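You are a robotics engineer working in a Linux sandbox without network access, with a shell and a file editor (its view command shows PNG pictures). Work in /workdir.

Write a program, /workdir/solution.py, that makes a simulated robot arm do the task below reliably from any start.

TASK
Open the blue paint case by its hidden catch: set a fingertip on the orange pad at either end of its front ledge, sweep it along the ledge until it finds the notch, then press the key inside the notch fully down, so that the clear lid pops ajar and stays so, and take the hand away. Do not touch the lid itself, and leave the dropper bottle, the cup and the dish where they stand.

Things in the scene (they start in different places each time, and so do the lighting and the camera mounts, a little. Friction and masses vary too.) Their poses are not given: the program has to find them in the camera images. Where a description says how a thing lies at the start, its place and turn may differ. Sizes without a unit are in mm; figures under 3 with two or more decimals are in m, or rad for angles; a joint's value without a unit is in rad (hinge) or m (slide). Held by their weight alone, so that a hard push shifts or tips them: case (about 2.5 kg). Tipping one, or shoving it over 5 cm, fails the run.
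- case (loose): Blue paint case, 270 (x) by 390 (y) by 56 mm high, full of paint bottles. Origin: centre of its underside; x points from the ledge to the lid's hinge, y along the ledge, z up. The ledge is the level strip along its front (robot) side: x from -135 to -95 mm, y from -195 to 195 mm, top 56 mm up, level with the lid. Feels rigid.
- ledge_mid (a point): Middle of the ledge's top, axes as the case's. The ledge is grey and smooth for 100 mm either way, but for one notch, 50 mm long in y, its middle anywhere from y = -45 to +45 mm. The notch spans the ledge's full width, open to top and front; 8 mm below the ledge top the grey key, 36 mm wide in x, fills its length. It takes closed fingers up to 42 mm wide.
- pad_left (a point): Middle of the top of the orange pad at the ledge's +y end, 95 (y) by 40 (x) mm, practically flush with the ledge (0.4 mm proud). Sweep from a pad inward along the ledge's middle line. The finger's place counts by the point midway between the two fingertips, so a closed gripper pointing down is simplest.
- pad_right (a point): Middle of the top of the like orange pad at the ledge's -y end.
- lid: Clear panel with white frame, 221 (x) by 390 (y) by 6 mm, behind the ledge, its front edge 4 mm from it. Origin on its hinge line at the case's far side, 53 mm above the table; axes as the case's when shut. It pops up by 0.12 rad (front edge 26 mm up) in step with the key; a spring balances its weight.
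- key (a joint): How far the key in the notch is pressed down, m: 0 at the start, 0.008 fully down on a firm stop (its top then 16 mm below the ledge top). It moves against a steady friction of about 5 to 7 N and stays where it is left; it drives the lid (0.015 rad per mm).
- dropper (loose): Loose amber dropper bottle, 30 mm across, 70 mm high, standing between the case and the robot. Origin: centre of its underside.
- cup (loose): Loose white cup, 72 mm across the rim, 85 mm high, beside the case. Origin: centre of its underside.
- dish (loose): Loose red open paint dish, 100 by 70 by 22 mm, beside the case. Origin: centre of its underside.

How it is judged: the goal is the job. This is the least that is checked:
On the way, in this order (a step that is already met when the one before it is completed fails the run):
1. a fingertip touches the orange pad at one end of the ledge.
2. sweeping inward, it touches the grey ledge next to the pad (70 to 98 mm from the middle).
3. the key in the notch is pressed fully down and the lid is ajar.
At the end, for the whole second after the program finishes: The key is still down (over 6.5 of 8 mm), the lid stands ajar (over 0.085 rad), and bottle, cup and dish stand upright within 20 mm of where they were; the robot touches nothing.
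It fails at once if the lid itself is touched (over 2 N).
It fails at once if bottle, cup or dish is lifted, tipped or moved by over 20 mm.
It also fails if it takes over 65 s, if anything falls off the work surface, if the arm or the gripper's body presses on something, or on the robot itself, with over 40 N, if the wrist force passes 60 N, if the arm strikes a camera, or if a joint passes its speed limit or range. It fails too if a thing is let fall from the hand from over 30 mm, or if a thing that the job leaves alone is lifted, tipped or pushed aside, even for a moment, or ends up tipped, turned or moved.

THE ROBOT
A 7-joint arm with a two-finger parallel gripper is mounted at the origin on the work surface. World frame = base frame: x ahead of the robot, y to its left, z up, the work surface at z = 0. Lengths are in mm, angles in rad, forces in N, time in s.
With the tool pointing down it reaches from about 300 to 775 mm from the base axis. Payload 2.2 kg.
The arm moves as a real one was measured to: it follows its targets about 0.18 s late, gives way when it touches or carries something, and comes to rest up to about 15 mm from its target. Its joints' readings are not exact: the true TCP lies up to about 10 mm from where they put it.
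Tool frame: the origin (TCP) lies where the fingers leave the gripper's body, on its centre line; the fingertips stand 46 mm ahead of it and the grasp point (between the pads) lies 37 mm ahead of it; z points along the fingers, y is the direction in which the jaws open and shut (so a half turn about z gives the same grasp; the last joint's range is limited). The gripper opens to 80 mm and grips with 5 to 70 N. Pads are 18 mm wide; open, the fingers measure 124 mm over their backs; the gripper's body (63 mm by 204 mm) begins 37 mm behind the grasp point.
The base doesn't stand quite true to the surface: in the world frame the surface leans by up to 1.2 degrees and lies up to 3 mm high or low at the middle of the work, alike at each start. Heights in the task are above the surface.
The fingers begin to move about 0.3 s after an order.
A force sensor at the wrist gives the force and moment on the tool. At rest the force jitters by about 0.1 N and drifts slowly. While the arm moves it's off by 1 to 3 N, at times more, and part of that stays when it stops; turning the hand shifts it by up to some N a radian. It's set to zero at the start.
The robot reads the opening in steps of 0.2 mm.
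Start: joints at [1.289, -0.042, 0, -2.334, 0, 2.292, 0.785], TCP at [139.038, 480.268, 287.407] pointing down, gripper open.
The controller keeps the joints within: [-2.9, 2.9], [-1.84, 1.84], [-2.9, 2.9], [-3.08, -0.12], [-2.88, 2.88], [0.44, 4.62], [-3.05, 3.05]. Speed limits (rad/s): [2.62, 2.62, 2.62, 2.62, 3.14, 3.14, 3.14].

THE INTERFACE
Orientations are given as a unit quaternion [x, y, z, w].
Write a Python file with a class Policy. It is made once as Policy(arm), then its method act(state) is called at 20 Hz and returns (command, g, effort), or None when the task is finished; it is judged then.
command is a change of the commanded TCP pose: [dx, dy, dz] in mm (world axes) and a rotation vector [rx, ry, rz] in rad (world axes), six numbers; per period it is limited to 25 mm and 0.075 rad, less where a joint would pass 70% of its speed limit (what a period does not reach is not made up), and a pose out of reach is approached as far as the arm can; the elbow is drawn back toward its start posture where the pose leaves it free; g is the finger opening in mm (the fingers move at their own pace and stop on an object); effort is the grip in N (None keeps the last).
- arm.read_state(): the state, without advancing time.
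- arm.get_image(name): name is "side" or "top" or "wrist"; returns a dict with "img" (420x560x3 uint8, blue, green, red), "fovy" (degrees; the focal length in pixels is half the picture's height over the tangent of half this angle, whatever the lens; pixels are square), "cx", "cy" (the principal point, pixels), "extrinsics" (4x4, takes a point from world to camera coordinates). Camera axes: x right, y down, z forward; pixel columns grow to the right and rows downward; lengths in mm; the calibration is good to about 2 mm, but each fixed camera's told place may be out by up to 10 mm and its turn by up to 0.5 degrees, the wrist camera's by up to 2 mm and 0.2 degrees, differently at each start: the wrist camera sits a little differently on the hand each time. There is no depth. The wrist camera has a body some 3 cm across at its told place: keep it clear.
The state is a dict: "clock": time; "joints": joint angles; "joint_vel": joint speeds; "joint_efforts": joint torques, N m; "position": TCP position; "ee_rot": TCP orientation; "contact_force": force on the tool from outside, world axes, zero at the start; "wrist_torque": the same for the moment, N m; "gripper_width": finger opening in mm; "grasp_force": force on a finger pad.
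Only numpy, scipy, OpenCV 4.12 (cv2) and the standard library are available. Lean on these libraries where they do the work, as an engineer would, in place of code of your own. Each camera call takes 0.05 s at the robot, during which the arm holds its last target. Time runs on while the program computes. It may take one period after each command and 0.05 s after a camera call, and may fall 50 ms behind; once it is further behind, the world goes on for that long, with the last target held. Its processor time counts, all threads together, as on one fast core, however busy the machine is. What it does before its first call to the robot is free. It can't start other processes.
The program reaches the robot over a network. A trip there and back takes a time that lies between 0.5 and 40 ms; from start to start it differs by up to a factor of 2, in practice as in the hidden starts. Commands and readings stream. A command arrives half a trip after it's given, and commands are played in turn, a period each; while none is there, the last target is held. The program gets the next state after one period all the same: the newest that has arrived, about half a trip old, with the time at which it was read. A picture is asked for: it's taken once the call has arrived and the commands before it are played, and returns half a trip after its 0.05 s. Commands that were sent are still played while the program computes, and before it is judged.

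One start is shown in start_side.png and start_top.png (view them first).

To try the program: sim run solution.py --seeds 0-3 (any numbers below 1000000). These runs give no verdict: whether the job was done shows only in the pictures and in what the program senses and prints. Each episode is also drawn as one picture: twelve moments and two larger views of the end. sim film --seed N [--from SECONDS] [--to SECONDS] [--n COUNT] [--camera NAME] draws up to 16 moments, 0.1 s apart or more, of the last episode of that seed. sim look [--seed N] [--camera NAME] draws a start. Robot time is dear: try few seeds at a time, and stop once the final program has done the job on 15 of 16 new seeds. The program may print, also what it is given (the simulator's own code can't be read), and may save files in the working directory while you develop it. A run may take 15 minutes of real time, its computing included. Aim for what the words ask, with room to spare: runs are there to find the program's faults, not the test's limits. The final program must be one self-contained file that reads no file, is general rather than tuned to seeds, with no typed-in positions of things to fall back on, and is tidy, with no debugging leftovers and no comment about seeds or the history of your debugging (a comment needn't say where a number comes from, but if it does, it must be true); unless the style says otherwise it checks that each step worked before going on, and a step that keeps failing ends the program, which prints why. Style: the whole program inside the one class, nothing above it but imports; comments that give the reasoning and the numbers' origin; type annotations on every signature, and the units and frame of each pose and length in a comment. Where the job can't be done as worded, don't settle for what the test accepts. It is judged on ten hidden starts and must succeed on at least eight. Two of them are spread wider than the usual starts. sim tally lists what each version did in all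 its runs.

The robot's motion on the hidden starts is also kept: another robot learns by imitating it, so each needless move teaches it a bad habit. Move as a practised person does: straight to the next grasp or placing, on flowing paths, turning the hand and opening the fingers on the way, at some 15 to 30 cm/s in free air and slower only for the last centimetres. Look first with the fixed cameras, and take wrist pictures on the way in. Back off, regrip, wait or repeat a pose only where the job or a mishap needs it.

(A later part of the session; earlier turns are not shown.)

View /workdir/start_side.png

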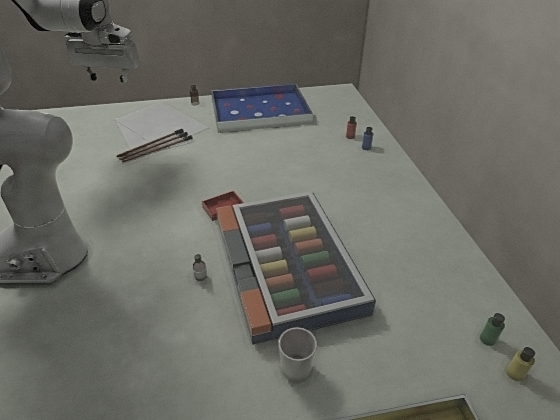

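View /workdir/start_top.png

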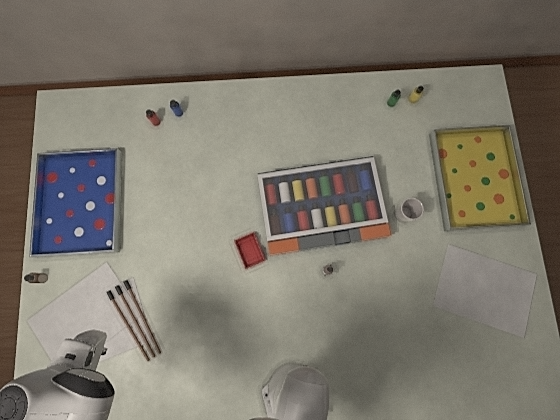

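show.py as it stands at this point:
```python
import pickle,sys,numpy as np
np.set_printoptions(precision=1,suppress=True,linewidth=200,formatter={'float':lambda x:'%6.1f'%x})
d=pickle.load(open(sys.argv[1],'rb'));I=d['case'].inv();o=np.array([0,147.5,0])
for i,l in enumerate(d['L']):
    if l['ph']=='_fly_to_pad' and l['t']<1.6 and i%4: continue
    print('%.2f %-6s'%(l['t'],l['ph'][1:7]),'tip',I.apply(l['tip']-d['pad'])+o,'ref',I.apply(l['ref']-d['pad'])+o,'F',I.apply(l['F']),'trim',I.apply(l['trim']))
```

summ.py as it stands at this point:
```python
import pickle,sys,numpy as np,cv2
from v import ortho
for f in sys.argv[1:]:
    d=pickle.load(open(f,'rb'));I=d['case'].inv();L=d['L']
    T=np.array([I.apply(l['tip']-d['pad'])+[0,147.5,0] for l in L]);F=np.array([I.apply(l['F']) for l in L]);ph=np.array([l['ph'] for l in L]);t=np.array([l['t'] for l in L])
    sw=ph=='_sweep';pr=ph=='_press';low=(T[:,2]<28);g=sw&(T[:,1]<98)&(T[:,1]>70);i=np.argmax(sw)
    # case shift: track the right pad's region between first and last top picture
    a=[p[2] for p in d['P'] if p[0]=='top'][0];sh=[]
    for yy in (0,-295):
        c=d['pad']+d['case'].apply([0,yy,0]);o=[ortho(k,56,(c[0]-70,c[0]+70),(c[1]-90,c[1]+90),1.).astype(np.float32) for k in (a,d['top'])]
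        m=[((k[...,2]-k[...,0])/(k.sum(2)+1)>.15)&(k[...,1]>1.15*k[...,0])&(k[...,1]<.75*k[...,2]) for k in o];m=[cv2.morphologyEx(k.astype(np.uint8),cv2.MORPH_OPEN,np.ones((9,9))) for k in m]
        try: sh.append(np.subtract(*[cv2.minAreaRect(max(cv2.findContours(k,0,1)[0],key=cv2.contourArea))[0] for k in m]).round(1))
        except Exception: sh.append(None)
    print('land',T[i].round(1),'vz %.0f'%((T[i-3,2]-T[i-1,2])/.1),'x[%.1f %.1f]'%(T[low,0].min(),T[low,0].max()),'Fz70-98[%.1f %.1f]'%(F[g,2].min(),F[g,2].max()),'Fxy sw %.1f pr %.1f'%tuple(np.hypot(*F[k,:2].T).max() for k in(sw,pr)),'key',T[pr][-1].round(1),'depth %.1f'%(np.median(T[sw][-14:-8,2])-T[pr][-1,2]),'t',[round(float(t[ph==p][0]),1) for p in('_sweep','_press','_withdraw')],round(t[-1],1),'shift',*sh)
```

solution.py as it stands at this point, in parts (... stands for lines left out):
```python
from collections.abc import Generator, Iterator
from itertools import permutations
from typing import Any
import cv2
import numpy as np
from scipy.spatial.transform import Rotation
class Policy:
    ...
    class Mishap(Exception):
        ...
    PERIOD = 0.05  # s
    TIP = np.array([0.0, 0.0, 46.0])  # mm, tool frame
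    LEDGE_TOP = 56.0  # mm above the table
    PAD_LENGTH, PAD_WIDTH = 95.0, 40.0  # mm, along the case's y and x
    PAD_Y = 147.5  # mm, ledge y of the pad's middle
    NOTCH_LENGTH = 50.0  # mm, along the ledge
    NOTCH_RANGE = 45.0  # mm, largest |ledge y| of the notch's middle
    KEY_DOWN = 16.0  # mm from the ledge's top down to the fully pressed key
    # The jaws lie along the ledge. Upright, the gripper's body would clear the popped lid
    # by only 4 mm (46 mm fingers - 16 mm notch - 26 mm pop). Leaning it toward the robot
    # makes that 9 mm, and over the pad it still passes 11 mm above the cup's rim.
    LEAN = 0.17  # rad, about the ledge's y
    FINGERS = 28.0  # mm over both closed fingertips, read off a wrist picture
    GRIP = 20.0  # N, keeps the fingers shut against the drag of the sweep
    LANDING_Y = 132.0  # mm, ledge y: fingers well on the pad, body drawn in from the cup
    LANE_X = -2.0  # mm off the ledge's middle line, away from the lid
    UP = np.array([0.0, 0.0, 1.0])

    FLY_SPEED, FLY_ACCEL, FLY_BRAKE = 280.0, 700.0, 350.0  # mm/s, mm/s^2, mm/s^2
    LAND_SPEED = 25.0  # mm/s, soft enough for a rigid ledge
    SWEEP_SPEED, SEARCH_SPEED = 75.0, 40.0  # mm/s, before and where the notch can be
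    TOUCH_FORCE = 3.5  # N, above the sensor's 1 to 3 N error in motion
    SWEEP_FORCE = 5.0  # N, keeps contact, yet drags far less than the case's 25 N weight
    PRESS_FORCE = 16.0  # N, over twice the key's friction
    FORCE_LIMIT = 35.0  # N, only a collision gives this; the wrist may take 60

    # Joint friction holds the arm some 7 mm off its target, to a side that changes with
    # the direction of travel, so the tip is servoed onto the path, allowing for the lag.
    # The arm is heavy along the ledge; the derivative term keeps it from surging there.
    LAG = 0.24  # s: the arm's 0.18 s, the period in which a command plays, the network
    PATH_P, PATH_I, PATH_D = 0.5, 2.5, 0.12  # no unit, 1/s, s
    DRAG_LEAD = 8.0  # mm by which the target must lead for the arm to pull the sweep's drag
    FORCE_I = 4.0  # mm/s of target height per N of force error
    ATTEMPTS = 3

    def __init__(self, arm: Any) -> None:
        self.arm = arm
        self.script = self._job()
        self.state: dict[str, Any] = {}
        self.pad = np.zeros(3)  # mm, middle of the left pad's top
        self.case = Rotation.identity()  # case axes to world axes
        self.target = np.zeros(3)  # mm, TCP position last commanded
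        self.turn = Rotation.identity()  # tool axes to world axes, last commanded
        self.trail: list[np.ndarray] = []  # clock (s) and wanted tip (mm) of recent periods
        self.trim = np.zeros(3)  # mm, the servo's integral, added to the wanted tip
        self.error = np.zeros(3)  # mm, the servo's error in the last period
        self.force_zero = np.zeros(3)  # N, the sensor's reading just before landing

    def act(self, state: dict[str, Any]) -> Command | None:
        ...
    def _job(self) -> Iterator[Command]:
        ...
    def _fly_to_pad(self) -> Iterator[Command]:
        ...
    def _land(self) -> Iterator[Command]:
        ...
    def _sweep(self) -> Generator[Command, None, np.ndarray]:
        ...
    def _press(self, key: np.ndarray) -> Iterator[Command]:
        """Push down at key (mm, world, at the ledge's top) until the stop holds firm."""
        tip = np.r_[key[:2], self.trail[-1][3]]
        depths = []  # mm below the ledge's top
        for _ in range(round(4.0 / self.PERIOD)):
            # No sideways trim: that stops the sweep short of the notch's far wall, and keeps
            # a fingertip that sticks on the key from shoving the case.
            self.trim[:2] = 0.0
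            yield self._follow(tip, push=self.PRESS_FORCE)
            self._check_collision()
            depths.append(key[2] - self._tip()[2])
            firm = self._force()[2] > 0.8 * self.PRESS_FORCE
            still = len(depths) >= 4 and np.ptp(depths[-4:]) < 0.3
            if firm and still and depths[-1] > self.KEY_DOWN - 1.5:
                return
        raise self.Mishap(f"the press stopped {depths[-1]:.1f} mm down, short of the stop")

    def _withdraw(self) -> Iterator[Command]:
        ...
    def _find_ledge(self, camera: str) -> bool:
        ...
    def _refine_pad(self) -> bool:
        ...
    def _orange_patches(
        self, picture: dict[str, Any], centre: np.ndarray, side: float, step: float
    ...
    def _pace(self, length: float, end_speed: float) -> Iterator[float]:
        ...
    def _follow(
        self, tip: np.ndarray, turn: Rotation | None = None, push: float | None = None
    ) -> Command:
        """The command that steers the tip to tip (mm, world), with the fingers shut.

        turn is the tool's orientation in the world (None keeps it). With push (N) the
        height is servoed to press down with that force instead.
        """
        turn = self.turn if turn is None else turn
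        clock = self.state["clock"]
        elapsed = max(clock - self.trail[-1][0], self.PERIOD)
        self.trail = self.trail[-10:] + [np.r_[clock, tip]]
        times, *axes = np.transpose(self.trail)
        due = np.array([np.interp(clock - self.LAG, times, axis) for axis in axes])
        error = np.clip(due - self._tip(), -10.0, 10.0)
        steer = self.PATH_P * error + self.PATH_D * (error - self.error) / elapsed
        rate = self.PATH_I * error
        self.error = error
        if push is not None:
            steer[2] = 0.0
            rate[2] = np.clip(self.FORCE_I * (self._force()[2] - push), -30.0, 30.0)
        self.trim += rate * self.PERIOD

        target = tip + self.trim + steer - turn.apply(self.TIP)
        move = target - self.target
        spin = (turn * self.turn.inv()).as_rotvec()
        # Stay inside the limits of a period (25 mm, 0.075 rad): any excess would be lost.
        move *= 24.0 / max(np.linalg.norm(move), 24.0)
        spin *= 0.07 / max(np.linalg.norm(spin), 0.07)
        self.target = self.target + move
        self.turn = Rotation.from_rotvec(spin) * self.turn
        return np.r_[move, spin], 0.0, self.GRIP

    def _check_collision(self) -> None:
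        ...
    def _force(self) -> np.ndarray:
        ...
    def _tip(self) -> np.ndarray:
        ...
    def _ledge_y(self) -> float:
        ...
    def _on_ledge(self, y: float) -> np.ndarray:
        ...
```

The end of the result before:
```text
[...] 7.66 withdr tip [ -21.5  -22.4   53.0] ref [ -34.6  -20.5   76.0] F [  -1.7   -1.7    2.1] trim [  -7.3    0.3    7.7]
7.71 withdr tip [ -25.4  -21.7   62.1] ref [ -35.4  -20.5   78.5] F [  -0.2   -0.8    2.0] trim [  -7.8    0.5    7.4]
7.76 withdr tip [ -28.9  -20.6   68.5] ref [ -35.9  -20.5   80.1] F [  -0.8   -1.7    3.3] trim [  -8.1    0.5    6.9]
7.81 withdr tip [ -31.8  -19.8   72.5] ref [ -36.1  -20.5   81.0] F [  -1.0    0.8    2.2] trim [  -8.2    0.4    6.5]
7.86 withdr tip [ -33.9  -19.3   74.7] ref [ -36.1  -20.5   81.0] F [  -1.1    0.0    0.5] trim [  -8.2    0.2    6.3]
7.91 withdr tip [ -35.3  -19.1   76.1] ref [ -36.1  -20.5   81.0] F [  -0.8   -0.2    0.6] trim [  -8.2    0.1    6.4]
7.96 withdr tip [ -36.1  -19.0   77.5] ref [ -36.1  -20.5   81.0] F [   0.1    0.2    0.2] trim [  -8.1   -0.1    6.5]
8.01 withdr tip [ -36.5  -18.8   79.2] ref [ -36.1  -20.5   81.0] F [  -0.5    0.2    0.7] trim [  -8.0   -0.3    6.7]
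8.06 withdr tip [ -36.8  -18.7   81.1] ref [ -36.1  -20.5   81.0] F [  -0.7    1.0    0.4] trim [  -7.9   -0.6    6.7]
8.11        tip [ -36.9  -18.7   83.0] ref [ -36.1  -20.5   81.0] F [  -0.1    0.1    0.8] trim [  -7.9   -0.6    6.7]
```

```bash
cd /workdir; cat > c2.py <<'E'
import pickle,sys,cv2,numpy as np
def rect(c,d,z,y0=110,y1=-110,x0=50,x1=-40,s=.4):
    f=210/np.tan(np.radians(c['fovy'])/2);K=np.array([[f,0,c['cx']],[0,f,c['cy']],[0,0,1]])
    M=d['case'].as_matrix();A=np.c_[-s*M[:,1],-s*M[:,0],d['pad']+M@[x0,y0-147.5,z]];A=np.vstack([A,[0,0,1]])
    return cv2.warpPerspective(c['img'],K@c['extrinsics'][:3]@A,(int((y0-y1)/s),int((x0-x1)/s)),flags=17)
rows=[]
for f in sys.argv[1:]:
    d=pickle.load(open(f,'rb'));I=d['case'].inv();L=d['L']
    T=np.array([I.apply(l['tip']-d['pad'])+[0,147.5,0] for l in L]);ph=np.array([l['ph'] for l in L]);k=T[ph=='_press']
    o=rect(d['wrist'],d,-3.5)
    for p,col in((k[0],(255,0,0)),(k[-1],(0,0,255))):
        u,v=(110-p[1])/.4,(50-p[0])/.4;cv2.rectangle(o,(int(u-35),int(v-22)),(int(u+35),int(v+22)),col)
    w=[p[2] for p in d['P'] if p[0]=='wrist']
    rows.append(np.hstack([rect(w[-1],d,-2),o,cv2.resize(d['A']['img'],(300,225)),cv2.resize(d['side']['img'][110:380,130:490],(300,225))]))
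cv2.imwrite('pics/w.png',np.vstack(rows))
E
python3 c2.py $(ls data/r*.pkl)
```

View /workdir/pics/w.png

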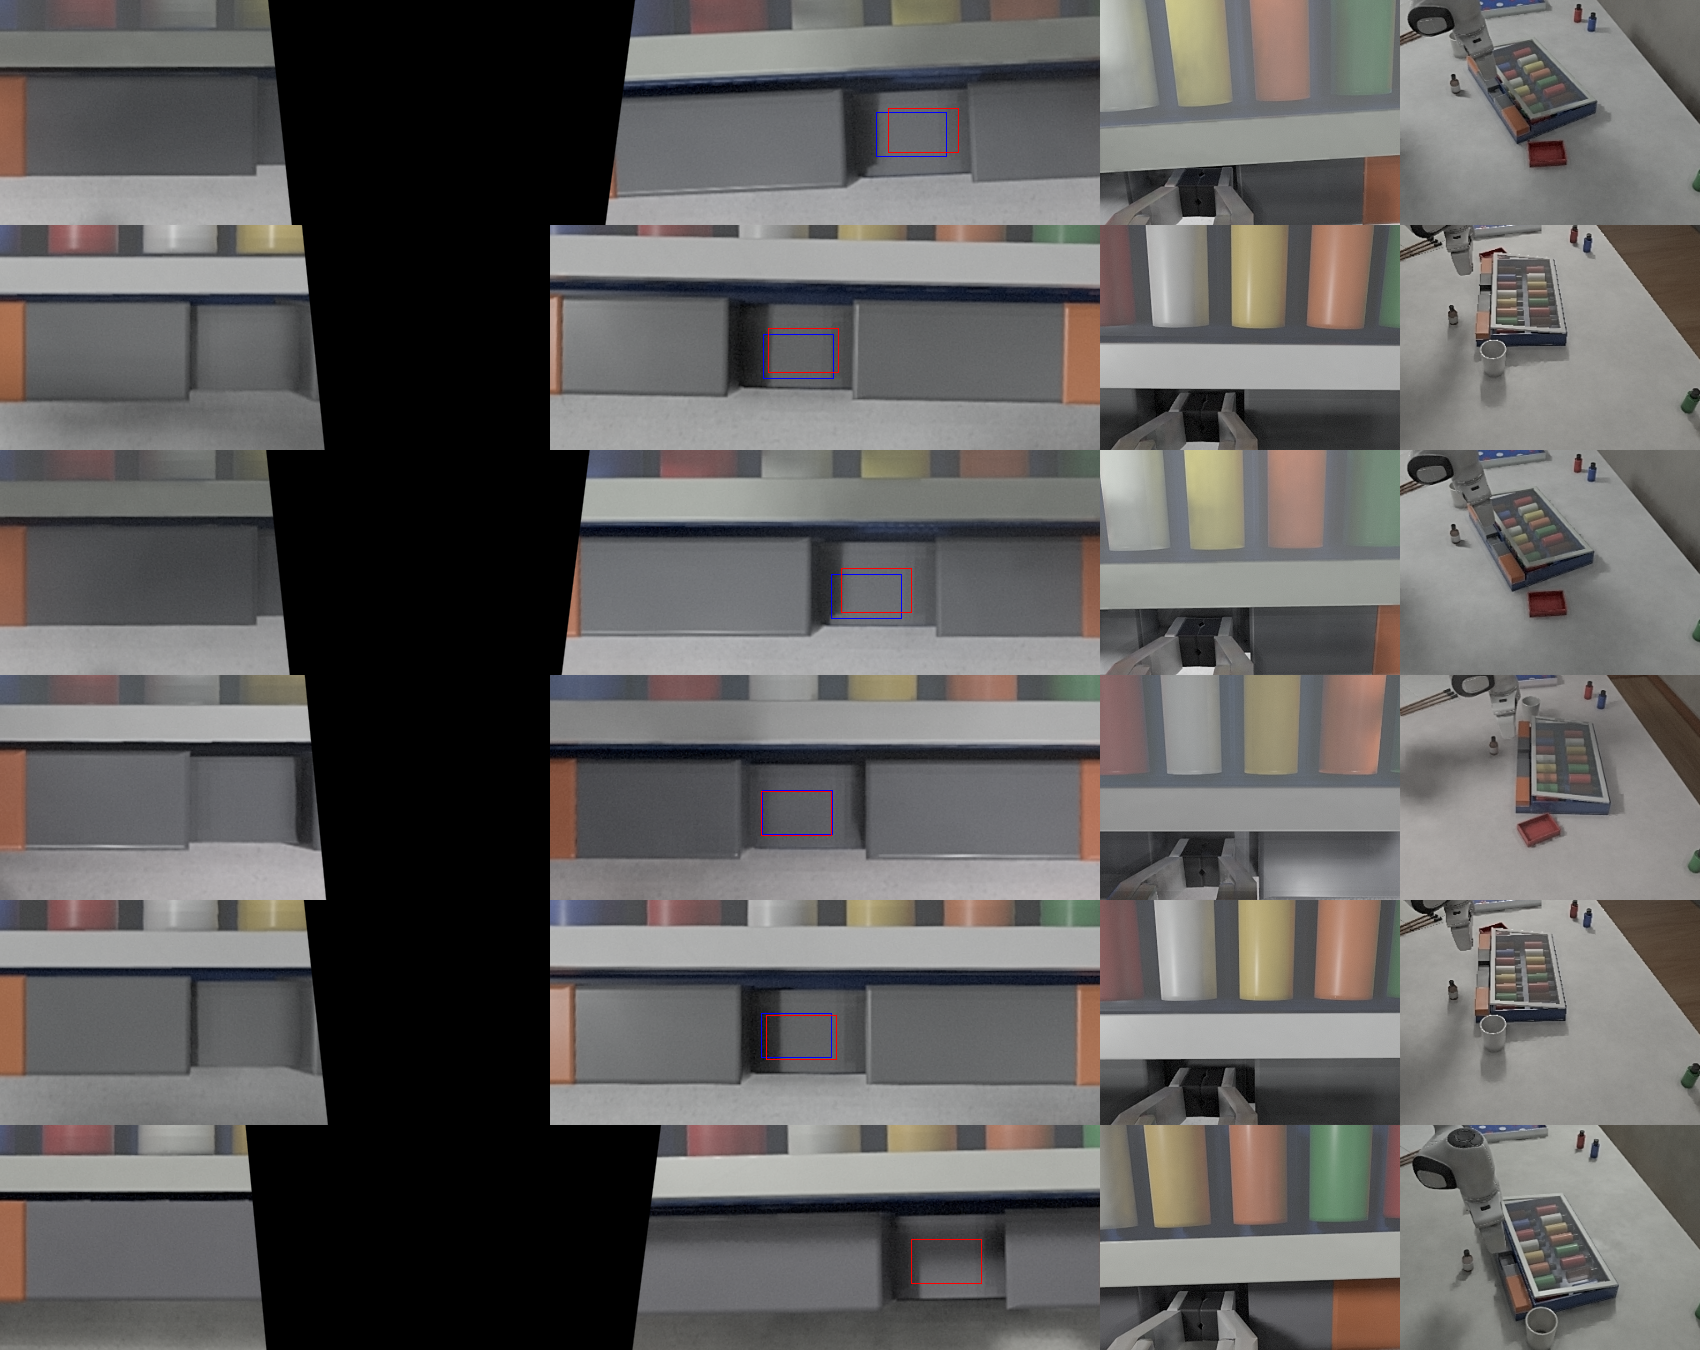

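```bash
cd /workdir; python3 - <<'E'
s=open('solution.py').read()
def r(a,b):
    global s
    assert s.count(a)==1,a
    s=s.replace(a,b)
r('''    # The arm is heavy along the ledge; the derivative term keeps it from surging there.
''','''    # Only across the ledge, where the lid is near, is the servo firm: along it the arm is
    # heavy, and more gain would make it surge.
''')
r('''    PATH_P, PATH_I, PATH_D = 0.5, 2.5, 0.12  # no unit, 1/s, s
    DRAG_LEAD = 8.0''','''    PATH_P = np.array([0.5, 0.0, 0.0])  # mm per mm of error, case axes
    PATH_I = np.array([2.5, 0.8, 0.8])  # mm/s per mm of error, case axes
    DRAG_LEAD = 5.0''')
r("    FORCE_I = 4.0  # mm/s of target height per N of force error","    FORCE_P, FORCE_I = 0.7, 6.0  # mm and mm/s of target height per N of force error")
r("TOUCH_FORCE = 3.5  # N, above the sensor's 1 to 3 N error in motion","TOUCH_FORCE = 3.0  # N, above the sensor's ripple at landing speed")
r("SWEEP_FORCE = 5.0  # N, keeps contact, yet drags far less than the case's 25 N weight","SWEEP_FORCE = 3.5  # N: the fingers drag nearly as hard, and some 8 N slide the case")
r("PRESS_FORCE = 16.0  # N, over twice the key's friction","PRESS_FORCE = 13.0  # N, about twice the key's friction")
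r("LANE_X = -2.0","LANE_X = -1.0")
r('''        self.error = np.zeros(3)  # mm, the servo's error in the last period
''','')
r('''        elapsed = max(clock - self.trail[-1][0], self.PERIOD)
''','')
a=s.index("        error = np.clip(due");b=s.index("        self.trim += rate")
s=s[:a]+'''        error = np.clip(self.case.inv().apply(due - self._tip()), -10.0, 10.0)
        steer, rate = self.case.apply([self.PATH_P * error, self.PATH_I * error])
        if push is not None:
            excess = np.clip(self._force()[2] - push, -6.0, 6.0)  # N; bounds the speed
            steer[2], rate[2] = self.FORCE_P * excess, self.FORCE_I * excess
'''+s[b:]
r('''        tip = np.r_[key[:2], self.trail[-1][3]]
''','''        tip = np.r_[key[:2], self.trail[-1][3]]
''')
open('solution.py','w').write(s)
s=open('summ.py').read()
a=s.index("    # case shift");b=s.index("    print('land'")
s=s[:a]+'''    # case shift: align the front strip (pads + ledge) in first and last side/top pictures
    a=[p[2] for p in d['P'] if p[0]=='top'][0];sh=[]
    for yy in (0,-295):
        c=d['pad']+d['case'].apply([0,yy,0]);o=[ortho(k,56,(c[0]-70,c[0]+70),(c[1]-90,c[1]+90),.5) for k in (a,d['top'])]
        m=[cv2.morphologyEx(cv2.inRange(cv2.cvtColor(cv2.GaussianBlur(k,(0,0),2),cv2.COLOR_BGR2HSV),(7,85,60),(15,255,255)),cv2.MORPH_OPEN,np.ones((15,15))) for k in o]
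        try:
            q=[cv2.minAreaRect(max(cv2.findContours(k,0,1)[0],key=cv2.contourArea)) for k in m]
            sh.append((np.subtract(q[0][0],q[1][0])/2).round(1) if abs(max(q[0][1])-max(q[1][1]))<7 and abs(min(q[0][1])-min(q[1][1]))<9 else 'hid')
        except Exception: sh.append('hid')
    vy=-np.diff(T[sw,1])/.05
'''+s[b:].replace("'shift'","'vy',np.percentile(vy[8:],[5,50,95]).round(),'shift'")
open('summ.py','w').write(s)
E
cat solution.py devtail.py > dev.py; sim run dev.py --seeds 1-4 | tee out.txt | grep -v -e refine -e find -e drawn -e printed; F=$(grep -o '/workdir/data/r.*pkl' out.txt); python3 summ.py $F; python3 show.py $(echo $F | cut -d' ' -f1) | awk 'NR>12'; python3 c2.py $F
```

View /workdir/pics/w.png

```text
seed 1: ran (9.76 s)
  peaks (forces smoothed over 0.04 s; joint_speed as a share of its limit): {'wrist_N': 19.72, 'joint_speed': 0.29}
    Done: the key went down to its stop and the hand is away.
    /workdir/data/r1799224307002586421.pkl
seed 2: ran (9.23 s)
  peaks (forces smoothed over 0.04 s; joint_speed as a share of its limit): {'wrist_N': 16.38, 'joint_speed': 0.33}
    Done: the key went down to its stop and the hand is away.
    /workdir/data/r1799224307192166913.pkl
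seed 3: ran (10.76 s)
  peaks (forces smoothed over 0.04 s; joint_speed as a share of its limit): {'wrist_N': 16.06, 'joint_speed': 0.37}
    Done: the key went down to its stop and the hand is away.
    /workdir/data/r1799224307512384965.pkl
seed 4: ran (9.35 s)
  peaks (forces smoothed over 0.04 s; joint_speed as a share of its limit): {'wrist_N': 16.45, 'joint_speed': 0.28}
    Done: the key went down to its stop and the hand is away.
    /workdir/data/r1799224306705614259.pkl
4 run
land [ -0.3 131.7  -1. ] vz 18 x[-10.5 2.6] Fz70-98[3.3 4.4] Fxy sw 5.8 pr 9.3 key [ -3.9 -25.7 -18.9] depth 16.8 t [3.1, 6.3, 7.0] 8.3 vy [24. 44. 85.] shift [-0.5 -0.7] hid
land [ -0.8 131.5  -0.6] vz 20 x[-13.3 3.0] Fz70-98[2.5 4.3] Fxy sw 4.0 pr 8.4 key [ -5.2   6.  -18.4] depth 16.7 t [3.2, 5.6, 6.5] 7.8 vy [33. 58. 93.] shift hid [ 1.8 -0.1]
land [  0.  132.4  -2.1] vz 19 x[-11.5 0.3] Fz70-98[0.2 1.0] Fxy sw 6.6 pr 8.6 key [ -3.7 -40.7 -20. ] depth 16.9 t [3.7, 7.3, 8.1] 9.3 vy [35. 43. 89.] shift [-0.8 -2.1] hid
land [ -0.3 133.    1.1] vz 11 x[-12.8 2.7] Fz70-98[2.5 4.3] Fxy sw 5.3 pr 7.4 key [ -5.6   3.8 -17. ] depth 16.7 t [3.3, 5.7, 6.6] 7.9 vy [34. 58. 93.] shift hid [ 0.3 -2. ]
1.88 fly_to tip [ -44.6  185.6  106.0] ref [  -9.8  149.4   64.2] F [  -1.7    1.6    1.6] trim [   2.7   -3.0    0.4]
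1.93 fly_to tip [ -39.9  178.6  100.1] ref [  -6.8  144.8   55.7] F [  -1.2    0.3    0.6] trim [   3.9   -2.9    0.2]
1.98 fly_to tip [ -34.1  170.9   93.9] ref [  -4.6  141.3   47.6] F [  -1.8    1.1    0.7] trim [   5.2   -3.0    0.0]
2.02 fly_to tip [ -19.5  152.6   77.3] ref [  -3.3  138.4   40.1] F [  -0.3   -0.1   -0.2] trim [   6.1   -3.0   -0.3]
2.14 fly_to tip [ -13.9  145.5   69.1] ref [  -2.4  136.2   33.2] F [  -0.2    1.3   -0.6] trim [   6.8   -2.9   -0.7]
2.19 fly_to tip [  -9.5  139.6   61.2] ref [  -1.8  134.8   27.1] F [   0.8    0.5   -1.4] trim [   7.3   -2.8   -1.1]
2.24 fly_to tip [  -6.4  135.8   54.0] ref [  -1.4  133.8   21.7] F [   1.0   -0.1   -1.0] trim [   7.6   -2.6   -1.4]
2.29 fly_to tip [  -4.2  133.6   47.3] ref [  -1.2  133.2   17.1] F [   0.3   -0.1    0.7] trim [   7.7   -2.4   -1.6]
2.34 fly_to tip [  -2.8  132.4   40.8] ref [  -1.1  132.8   13.4] F [  -1.0    0.6    0.3] trim [   7.6   -2.1   -1.7]
2.39 fly_to tip [  -2.0  131.6   34.5] ref [  -1.0  132.5   10.5] F [  -0.6    0.5    0.6] trim [   7.6   -2.0   -1.8]
2.44 fly_to tip [  -1.8  131.1   28.4] ref [  -1.0  132.4    8.5] F [  -1.9   -0.3   -0.1] trim [   7.6   -1.8   -1.9]
2.49 fly_to tip [  -1.9  130.8   22.7] ref [  -1.0  132.3    7.9] F [  -0.8    0.6   -0.4] trim [   7.7   -1.7   -2.0]
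2.54 land   tip [  -2.3  130.7   17.5] ref [  -1.0  132.3    6.6] F [  -0.9    0.2   -0.2] trim [   7.8   -1.6   -2.0]
2.59 land   tip [  -2.5  130.6   13.2] ref [  -1.0  132.3    5.4] F [  -0.5    0.4   -0.2] trim [   8.0   -1.5   -2.0]
2.64 land   tip [  -2.6  130.6    9.8] ref [  -1.0  132.3    4.1] F [  -0.3   -0.1    0.1] trim [   8.2   -1.5   -2.0]
2.69 land   tip [  -2.5  130.6    7.2] ref [  -1.0  132.3    2.9] F [  -0.9   -0.6    0.1] trim [   8.4   -1.4   -2.0]
2.74 land   tip [  -2.1  130.7    5.5] ref [  -1.0  132.3    1.6] F [  -1.1   -0.5    0.5] trim [   8.5   -1.3   -1.9]
2.79 land   tip [  -1.6  130.9    4.4] ref [  -1.0  132.3    0.4] F [  -0.8   -0.2    0.5] trim [   8.6   -1.3   -1.8]
2.84 land   tip [  -1.1  131.1    3.6] ref [  -1.0  132.3   -0.9] F [  -0.5   -0.3    0.1] trim [   8.6   -1.2   -1.8]
2.89 land   tip [  -0.6  131.3    2.9] ref [  -1.0  132.3   -2.1] F [  -0.8   -0.1    0.4] trim [   8.6   -1.2   -1.7]
2.94 land   tip [  -0.3  131.4    2.3] ref [  -1.0  132.3   -3.4] F [  -1.1   -0.3    0.5] trim [   8.5   -1.1   -1.7]
2.99 land   tip [  -0.2  131.5    1.6] ref [  -1.0  132.3   -4.6] F [  -1.0   -0.3    0.2] trim [   8.4   -1.1   -1.7]
3.04 land   tip [  -0.3  131.6    0.8] ref [  -1.0  132.3   -5.9] F [  -0.8   -0.5    0.1] trim [   8.3   -1.1   -1.7]
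3.09 land   tip [  -0.4  131.6   -0.2] ref [  -1.0  132.3   -7.1] F [  -0.7   -0.1   -0.1] trim [   8.2   -1.1   -1.8]
3.14 sweep  tip [  -0.3  131.7   -1.0] ref [  -1.0  131.4   -7.1] F [  -4.3   -1.0    8.1] trim [  -0.1   -5.0   -0.4]
3.19 sweep  tip [  -0.3  131.7   -1.0] ref [  -1.0  130.2   -7.1] F [  -5.0   -0.9    8.2] trim [  -0.2   -5.0    1.0]
3.24 sweep  tip [  -0.3  131.7   -1.1] ref [  -1.0  128.4   -7.1] F [  -5.8   -0.7    9.7] trim [  -0.3   -4.9    2.8]
3.29 sweep  tip [  -0.3  131.6   -1.1] ref [  -1.0  126.0   -7.1] F [  -4.2    1.2    8.1] trim [  -0.4   -4.9    4.2]
3.34 sweep  tip [  -0.3  131.5   -1.0] ref [  -1.0  123.0   -7.1] F [  -3.6    1.7    6.2] trim [  -0.4   -4.9    5.0]
3.39 sweep  tip [  -0.3  131.3   -1.0] ref [  -1.0  119.4   -7.1] F [  -3.2    2.2    5.0] trim [  -0.5   -4.9    5.5]
3.44 sweep  tip [  -0.3  131.2   -0.9] ref [  -1.0  115.7   -7.1] F [  -2.8    3.3    4.6] trim [  -0.6   -4.9    5.8]
3.49 sweep  tip [  -0.3  130.9   -0.9] ref [  -1.0  111.9   -7.1] F [  -2.1    3.5    4.0] trim [  -0.7   -5.1    6.0]
3.54 sweep  tip [  -0.0  129.9   -0.9] ref [  -1.0  108.1   -7.1] F [  -2.2    3.6    3.1] trim [  -0.8   -5.2    5.8]
3.59 sweep  tip [   0.4  127.8   -0.9] ref [  -1.0  104.4   -7.1] F [  -1.2    3.3    2.2] trim [  -1.0   -5.5    5.4]
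3.64 sweep  tip [   0.8  124.4   -0.9] ref [  -1.0  100.7   -7.1] F [  -0.4    2.5    1.7] trim [  -1.2   -5.7    4.9]
3.69 sweep  tip [   1.3  120.0   -0.9] ref [  -1.0   96.9   -7.1] F [  -1.7    2.7    2.6] trim [  -1.5   -5.9    4.6]
3.74 sweep  tip [   1.7  115.3   -1.0] ref [  -1.0   93.2   -7.1] F [  -0.1    3.1    3.9] trim [  -1.9   -6.1    4.7]
3.79 sweep  tip [   2.0  110.8   -1.1] ref [  -1.0   89.4   -7.1] F [  -0.2    3.6    4.7] trim [  -2.2   -6.2    5.1]
3.84 sweep  tip [   2.3  106.6   -1.1] ref [  -1.0   85.7   -7.1] F [  -1.1    4.4    4.9] trim [  -2.7   -6.3    5.5]
3.89 sweep  tip [   2.5  102.9   -1.2] ref [  -1.0   81.9   -7.1] F [  -1.3    3.9    4.9] trim [  -3.1   -6.4    5.9]
3.94 sweep  tip [   2.6   99.3   -1.1] ref [  -1.0   78.1   -7.1] F [  -1.2    3.0    2.2] trim [  -3.5   -6.6    5.5]
3.99 sweep  tip [   2.2   95.1   -1.4] ref [  -1.0   74.4   -7.1] F [  -1.5    4.1    4.1] trim [  -3.9   -6.7    5.7]
4.04 sweep  tip [   2.0   91.1   -1.4] ref [  -1.0   70.6   -7.1] F [  -0.3    3.6    3.3] trim [  -4.3   -6.8    5.6]
4.09 sweep  tip [   1.5   87.0   -1.6] ref [  -1.0   66.9   -7.1] F [  -0.3    3.6    3.9] trim [  -4.6   -6.8    5.8]
4.14 sweep  tip [   1.2   83.0   -1.7] ref [  -1.0   63.2   -7.1] F [   0.1    3.5    4.4] trim [  -4.9   -6.9    6.1]
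4.19 sweep  tip [   0.9   79.0   -1.7] ref [  -1.0   59.4   -7.1] F [  -0.9    3.0    4.0] trim [  -5.2   -7.0    6.2]
4.24 sweep  tip [   0.6   75.0   -1.7] ref [  -1.0   56.2   -7.1] F [  -0.4    2.9    3.4] trim [  -5.3   -7.0    6.2]
4.29 sweep  tip [   0.2   70.9   -1.7] ref [  -1.0   53.7   -7.1] F [  -0.1    2.7    3.6] trim [  -5.5   -7.1    6.2]
4.34 sweep  tip [  -0.1   66.7   -1.7] ref [  -1.0   51.7   -7.1] F [  -0.3    2.2    3.9] trim [  -5.6   -7.1    6.3]
4.39 sweep  tip [  -0.4   62.5   -1.8] ref [  -1.0   49.7   -7.1] F [  -0.7    2.7    4.7] trim [  -5.7   -7.1    6.7]
4.44 sweep  tip [  -0.6   58.6   -1.8] ref [  -1.0   47.7   -7.1] F [  -0.8    2.3    4.0] trim [  -5.7   -7.1    6.9]
4.49 sweep  tip [  -0.8   55.2   -1.8] ref [  -1.0   45.7   -7.1] F [  -0.5    3.0    3.7] trim [  -5.8   -7.1    6.9]
4.54 sweep  tip [  -0.9   52.3   -1.8] ref [  -1.0   43.7   -7.1] F [  -0.1    1.9    3.4] trim [  -5.8   -7.0    6.9]
4.59 sweep  tip [  -1.0   49.6   -1.8] ref [  -1.0   41.7   -7.1] F [  -0.5    1.6    3.2] trim [  -5.8   -7.0    6.8]
4.64 sweep  tip [  -1.1   47.4   -1.8] ref [  -1.0   39.7   -7.1] F [  -0.0    1.7    3.0] trim [  -5.8   -6.9    6.7]
4.69 sweep  tip [  -1.2   45.4   -1.8] ref [  -1.0   37.7   -7.1] F [  -0.3    1.4    2.4] trim [  -5.7   -6.8    6.3]
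4.74 sweep  tip [  -1.4   43.6   -1.9] ref [  -1.0   35.7   -7.1] F [   0.0    2.1    2.8] trim [  -5.7   -6.7    6.1]
4.79 sweep  tip [  -1.5   41.9   -1.9] ref [  -1.0   33.7   -7.1] F [  -0.9    2.2    3.1] trim [  -5.6   -6.7    6.0]
4.84 sweep  tip [  -1.6   40.2   -1.9] ref [  -1.0   31.7   -7.1] F [  -0.2    2.4    2.8] trim [  -5.5   -6.6    5.8]
4.89 sweep  tip [  -1.7   38.5   -1.9] ref [  -1.0   29.7   -7.1] F [  -0.3    2.2    2.6] trim [  -5.4   -6.6    5.6]
4.94 sweep  tip [  -1.9   36.7   -1.9] ref [  -1.0   27.7   -7.1] F [  -0.5    2.1    2.9] trim [  -5.3   -6.6    5.4]
4.99 sweep  tip [  -2.0   34.8   -1.9] ref [  -1.0   25.7   -7.1] F [  -0.9    1.8    3.1] trim [  -5.2   -6.6    5.2]
5.04 sweep  tip [  -2.2   32.8   -1.9] ref [  -1.0   23.7   -7.1] F [  -0.9    2.2    2.8] trim [  -5.1   -6.6    5.0]
5.09 sweep  tip [  -2.4   30.7   -1.9] ref [  -1.0   21.7   -7.1] F [  -0.8    2.2    2.7] trim [  -4.9   -6.5    4.8]
5.14 sweep  tip [  -2.6   28.6   -1.9] ref [  -1.0   19.7   -7.1] F [  -0.3    1.5    2.7] trim [  -4.7   -6.5    4.6]
5.19 sweep  tip [  -2.8   26.4   -1.9] ref [  -1.0   17.7   -7.1] F [  -0.5    1.7    3.0] trim [  -4.5   -6.5    4.4]
5.24 sweep  tip [  -3.0   24.2   -1.9] ref [  -1.0   15.7   -7.1] F [  -0.1    2.3    1.6] trim [  -4.2   -6.4    3.9]
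5.29 sweep  tip [  -3.2   22.0   -1.9] ref [  -1.0   13.7   -7.1] F [  -0.9    1.3    1.9] trim [  -4.0   -6.4    3.4]
5.34 sweep  tip [  -3.4   19.9   -1.9] ref [  -1.0   11.7   -7.1] F [  -0.9    1.2    1.8] trim [  -3.6   -6.3    2.9]
5.39 sweep  tip [  -3.7   17.7   -1.9] ref [  -1.0    9.7   -7.1] F [  -1.1    1.3    1.1] trim [  -3.3   -6.3    2.1]
5.44 sweep  tip [  -3.9   15.6   -1.9] ref [  -1.0    7.7   -7.1] F [  -0.3    1.1    1.5] trim [  -2.9   -6.2    1.6]
5.49 sweep  tip [  -4.2   13.5   -1.9] ref [  -1.0    5.7   -7.1] F [  -0.3    1.0    1.4] trim [  -2.5   -6.1    0.9]
5.54 sweep  tip [  -4.5   11.4   -1.9] ref [  -1.0    3.7   -7.1] F [   0.1    1.0    2.1] trim [  -2.1   -6.0    0.5]
5.59 sweep  tip [  -4.8    9.4   -2.0] ref [  -1.0    1.7   -7.1] F [  -0.1    1.6    1.7] trim [  -1.6   -6.0   -0.0]
5.64 sweep  tip [  -5.0    7.7   -2.0] ref [  -1.0   -0.3   -7.1] F [   0.0    1.7    2.0] trim [  -1.1   -5.9   -0.5]
5.69 sweep  tip [  -5.3    6.1   -2.1] ref [  -1.0   -2.3   -7.1] F [  -0.6    1.0    1.2] trim [  -0.6   -5.8   -1.1]
5.74 sweep  tip [  -5.6    4.4   -2.3] ref [  -1.0   -4.3   -7.1] F [  -0.5    1.4    1.2] trim [  -0.0   -5.8   -1.8]
5.79 sweep  tip [  -5.9    2.7   -2.5] ref [  -1.0   -6.3   -7.1] F [  -1.3    4.0    4.4] trim [   0.6   -5.8   -1.6]
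5.84 sweep  tip [  -5.8    1.9   -2.5] ref [  -1.0   -8.3   -7.1] F [  -0.9    2.5    2.9] trim [   1.2   -5.8   -1.7]
5.89 sweep  tip [  -5.6    1.2   -2.6] ref [  -1.0  -10.3   -7.1] F [  -2.4    4.2    4.5] trim [   1.8   -5.9   -1.5]
5.94 sweep  tip [  -5.4    0.6   -2.5] ref [  -1.0  -12.3   -7.1] F [  -1.8    3.0    2.5] trim [   2.3   -6.0   -1.7]
5.99 sweep  tip [  -5.1   -0.8   -2.5] ref [  -1.0  -14.3   -7.1] F [  -2.1    1.8    1.9] trim [   2.8   -6.2   -2.2]
6.04 sweep  tip [  -4.7   -3.0   -2.5] ref [  -1.0  -16.3   -7.1] F [  -1.3    1.7    2.7] trim [   3.3   -6.3   -2.4]
6.09 sweep  tip [  -4.1   -5.7   -2.6] ref [  -1.0  -18.3   -7.1] F [  -0.9    2.3    2.5] trim [   3.7   -6.4   -2.7]
6.14 sweep  tip [  -3.6   -8.4   -2.9] ref [  -1.0  -20.3   -7.1] F [  -0.5    1.7    1.9] trim [   4.0   -6.5   -3.2]
6.19 sweep  tip [  -3.3  -11.6   -3.6] ref [  -1.0  -22.3   -7.1] F [  -0.4    0.9    0.4] trim [   4.3   -6.6   -4.2]
6.24 sweep  tip [  -3.3  -15.2   -4.6] ref [  -1.0  -24.3   -7.1] F [  -0.7    0.6    0.8] trim [   4.6   -6.6   -5.0]
6.29 press  tip [  -3.4  -18.8   -5.8] ref [  -1.0  -19.4   -7.1] F [  -0.3   -0.6    0.1] trim [   0.3    0.1   -6.8]
6.34 press  tip [  -3.5  -22.0   -7.1] ref [  -1.0  -19.4   -7.1] F [  -1.4   -0.1   -0.4] trim [   0.3    0.1   -8.6]
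6.39 press  tip [  -3.6  -24.7   -8.5] ref [  -1.0  -19.4   -7.1] F [  -0.6   -0.3    0.3] trim [   0.3    0.2  -10.4]
6.44 press  tip [  -4.1  -26.0  -10.2] ref [  -1.0  -19.4   -7.1] F [   0.0   -1.4    1.2] trim [   0.4    0.1  -12.2]
6.49 press  tip [  -3.8  -25.8  -11.2] ref [  -1.0  -19.4   -7.1] F [  -2.7   -3.8    4.7] trim [   0.4    0.1  -14.0]
6.54 press  tip [  -3.8  -25.7  -11.9] ref [  -1.0  -19.4   -7.1] F [  -2.6   -3.3    5.1] trim [   0.4    0.3  -15.8]
6.59 press  tip [  -3.9  -25.7  -12.5] ref [  -1.0  -19.4   -7.1] F [  -2.4   -3.1    5.1] trim [   0.4    0.3  -17.6]
6.64 press  tip [  -3.9  -25.7  -13.2] ref [  -1.0  -19.4   -7.1] F [  -2.4   -3.3    5.5] trim [   0.4    0.3  -19.4]
6.69 press  tip [  -3.9  -25.7  -14.0] ref [  -1.0  -19.4   -7.1] F [  -2.5   -3.5    6.2] trim [   0.4    0.3  -21.2]
6.74 press  tip [  -4.0  -25.7  -15.0] ref [  -1.0  -19.4   -7.1] F [  -2.0   -3.7    6.1] trim [   0.4    0.3  -23.0]
6.79 press  tip [  -4.0  -25.7  -16.1] ref [  -1.0  -19.4   -7.1] F [  -1.8   -3.3    5.5] trim [   0.4    0.3  -24.8]
6.84 press  tip [  -4.0  -25.7  -17.4] ref [  -1.0  -19.4   -7.1] F [  -1.3   -3.0    5.2] trim [   0.4    0.3  -26.6]
6.89 press  tip [  -4.0  -25.6  -18.7] ref [  -1.0  -19.4   -7.1] F [  -2.0   -3.6    8.5] trim [   0.4    0.2  -27.9]
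6.94 press  tip [  -3.9  -25.7  -18.9] ref [  -1.0  -19.4   -7.1] F [  -9.1   -2.1   17.6] trim [   0.4    0.2  -26.5]
6.99 press  tip [  -3.9  -25.7  -18.9] ref [  -1.0  -19.4   -7.1] F [  -9.1   -2.0   17.9] trim [   0.4    0.3  -25.1]
7.04 withdr tip [  -3.8  -25.7  -18.8] ref [  -4.3  -25.7  -17.1] F [  -8.0   -2.1   14.2] trim [   0.0    0.0    0.0]
7.16 withdr tip [  -3.8  -25.7  -18.8] ref [  -5.3  -25.7  -13.8] F [  -8.0   -2.3   13.6] trim [   0.0   -0.0    0.0]
7.21 withdr tip [  -3.8  -25.7  -18.8] ref [  -6.8  -25.7   -8.8] F [  -7.9   -2.5   13.1] trim [  -0.0   -0.0   -0.0]
7.26 withdr tip [  -3.7  -25.9  -18.5] ref [  -8.8  -25.7   -2.1] F [  -4.2   -1.2    4.8] trim [  -0.0    0.0   -0.0]
7.31 withdr tip [  -3.7  -26.0  -18.3] ref [ -11.3  -25.7    6.3] F [  -2.9   -0.7    2.7] trim [  -0.0    0.0   -0.0]
7.36 withdr tip [  -3.7  -25.9  -17.9] ref [ -14.4  -25.7   16.4] F [  -1.5   -0.5    0.4] trim [  -0.1    0.0    0.0]
7.41 withdr tip [  -3.6  -25.8  -17.0] ref [ -17.4  -25.7   26.4] F [  -1.0   -0.8   -0.4] trim [  -0.4    0.0    0.2]
7.46 withdr tip [  -3.5  -25.5  -14.9] ref [ -20.1  -25.7   35.6] F [  -0.2   -0.5   -0.1] trim [  -0.8    0.0    0.5]
7.51 withdr tip [  -3.8  -25.2  -11.1] ref [ -22.6  -25.7   43.9] F [  -0.8   -0.9   -0.6] trim [  -1.5    0.0    0.9]
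7.56 withdr tip [  -4.5  -25.1   -5.3] ref [ -24.9  -25.7   51.4] F [  -1.0   -0.4   -1.6] trim [  -2.5   -0.0    1.3]
7.61 withdr tip [  -5.8  -25.1    2.4] ref [ -26.9  -25.7   58.0] F [  -0.7   -0.3   -1.7] trim [  -3.6   -0.0    1.7]
7.66 withdr tip [  -7.8  -25.4   11.7] ref [ -28.6  -25.7   63.8] F [  -1.6   -1.2    0.2] trim [  -4.9   -0.1    2.1]
7.71 withdr tip [ -10.5  -25.9   21.7] ref [ -30.1  -25.7   68.8] F [  -0.1   -0.7    0.1] trim [  -6.1   -0.0    2.5]
7.76 withdr tip [ -13.7  -26.5   32.1] ref [ -31.3  -25.7   72.9] F [  -0.7   -2.4    2.3] trim [  -7.3   -0.0    2.9]
7.81 withdr tip [ -17.5  -26.9   42.0] ref [ -32.3  -25.7   76.2] F [  -1.1    0.5    2.0] trim [  -8.2    0.0    3.3]
7.86 withdr tip [ -21.6  -27.1   51.1] ref [ -33.1  -25.7   78.7] F [  -1.4    0.3    0.2] trim [  -8.9    0.1    3.6]
7.91 withdr tip [ -25.7  -26.9   59.1] ref [ -33.5  -25.7   80.3] F [  -1.3   -0.7    1.7] trim [  -9.3    0.1    3.8]
7.96 withdr tip [ -29.4  -26.5   66.0] ref [ -33.8  -25.7   81.2] F [  -0.1    0.4    1.4] trim [  -9.5    0.2    4.0]
8.01 withdr tip [ -32.5  -25.9   71.6] ref [ -33.8  -25.7   81.2] F [  -1.7    0.6    1.6] trim [  -9.3    0.2    4.1]
8.06 withdr tip [ -35.0  -25.5   76.0] ref [ -33.8  -25.7   81.2] F [  -1.6    1.5    0.7] trim [  -9.0    0.2    4.1]
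8.11 withdr tip [ -36.8  -25.1   79.3] ref [ -33.8  -25.7   81.2] F [  -1.1    0.1    0.9] trim [  -8.6    0.1    4.1]
8.16 withdr tip [ -37.8  -25.0   81.5] ref [ -33.8  -25.7   81.2] F [  -0.5   -0.4    0.5] trim [  -8.0    0.1    4.0]
8.21 withdr tip [ -38.2  -24.9   82.8] ref [ -33.8  -25.7   81.2] F [  -0.9    0.2    0.0] trim [  -7.5    0.1    4.0]
8.26        tip [ -38.1  -24.9   83.2] ref [ -33.8  -25.7   81.2] F [  -0.7   -0.2    0.5] trim [  -7.5    0.1    4.0]
```

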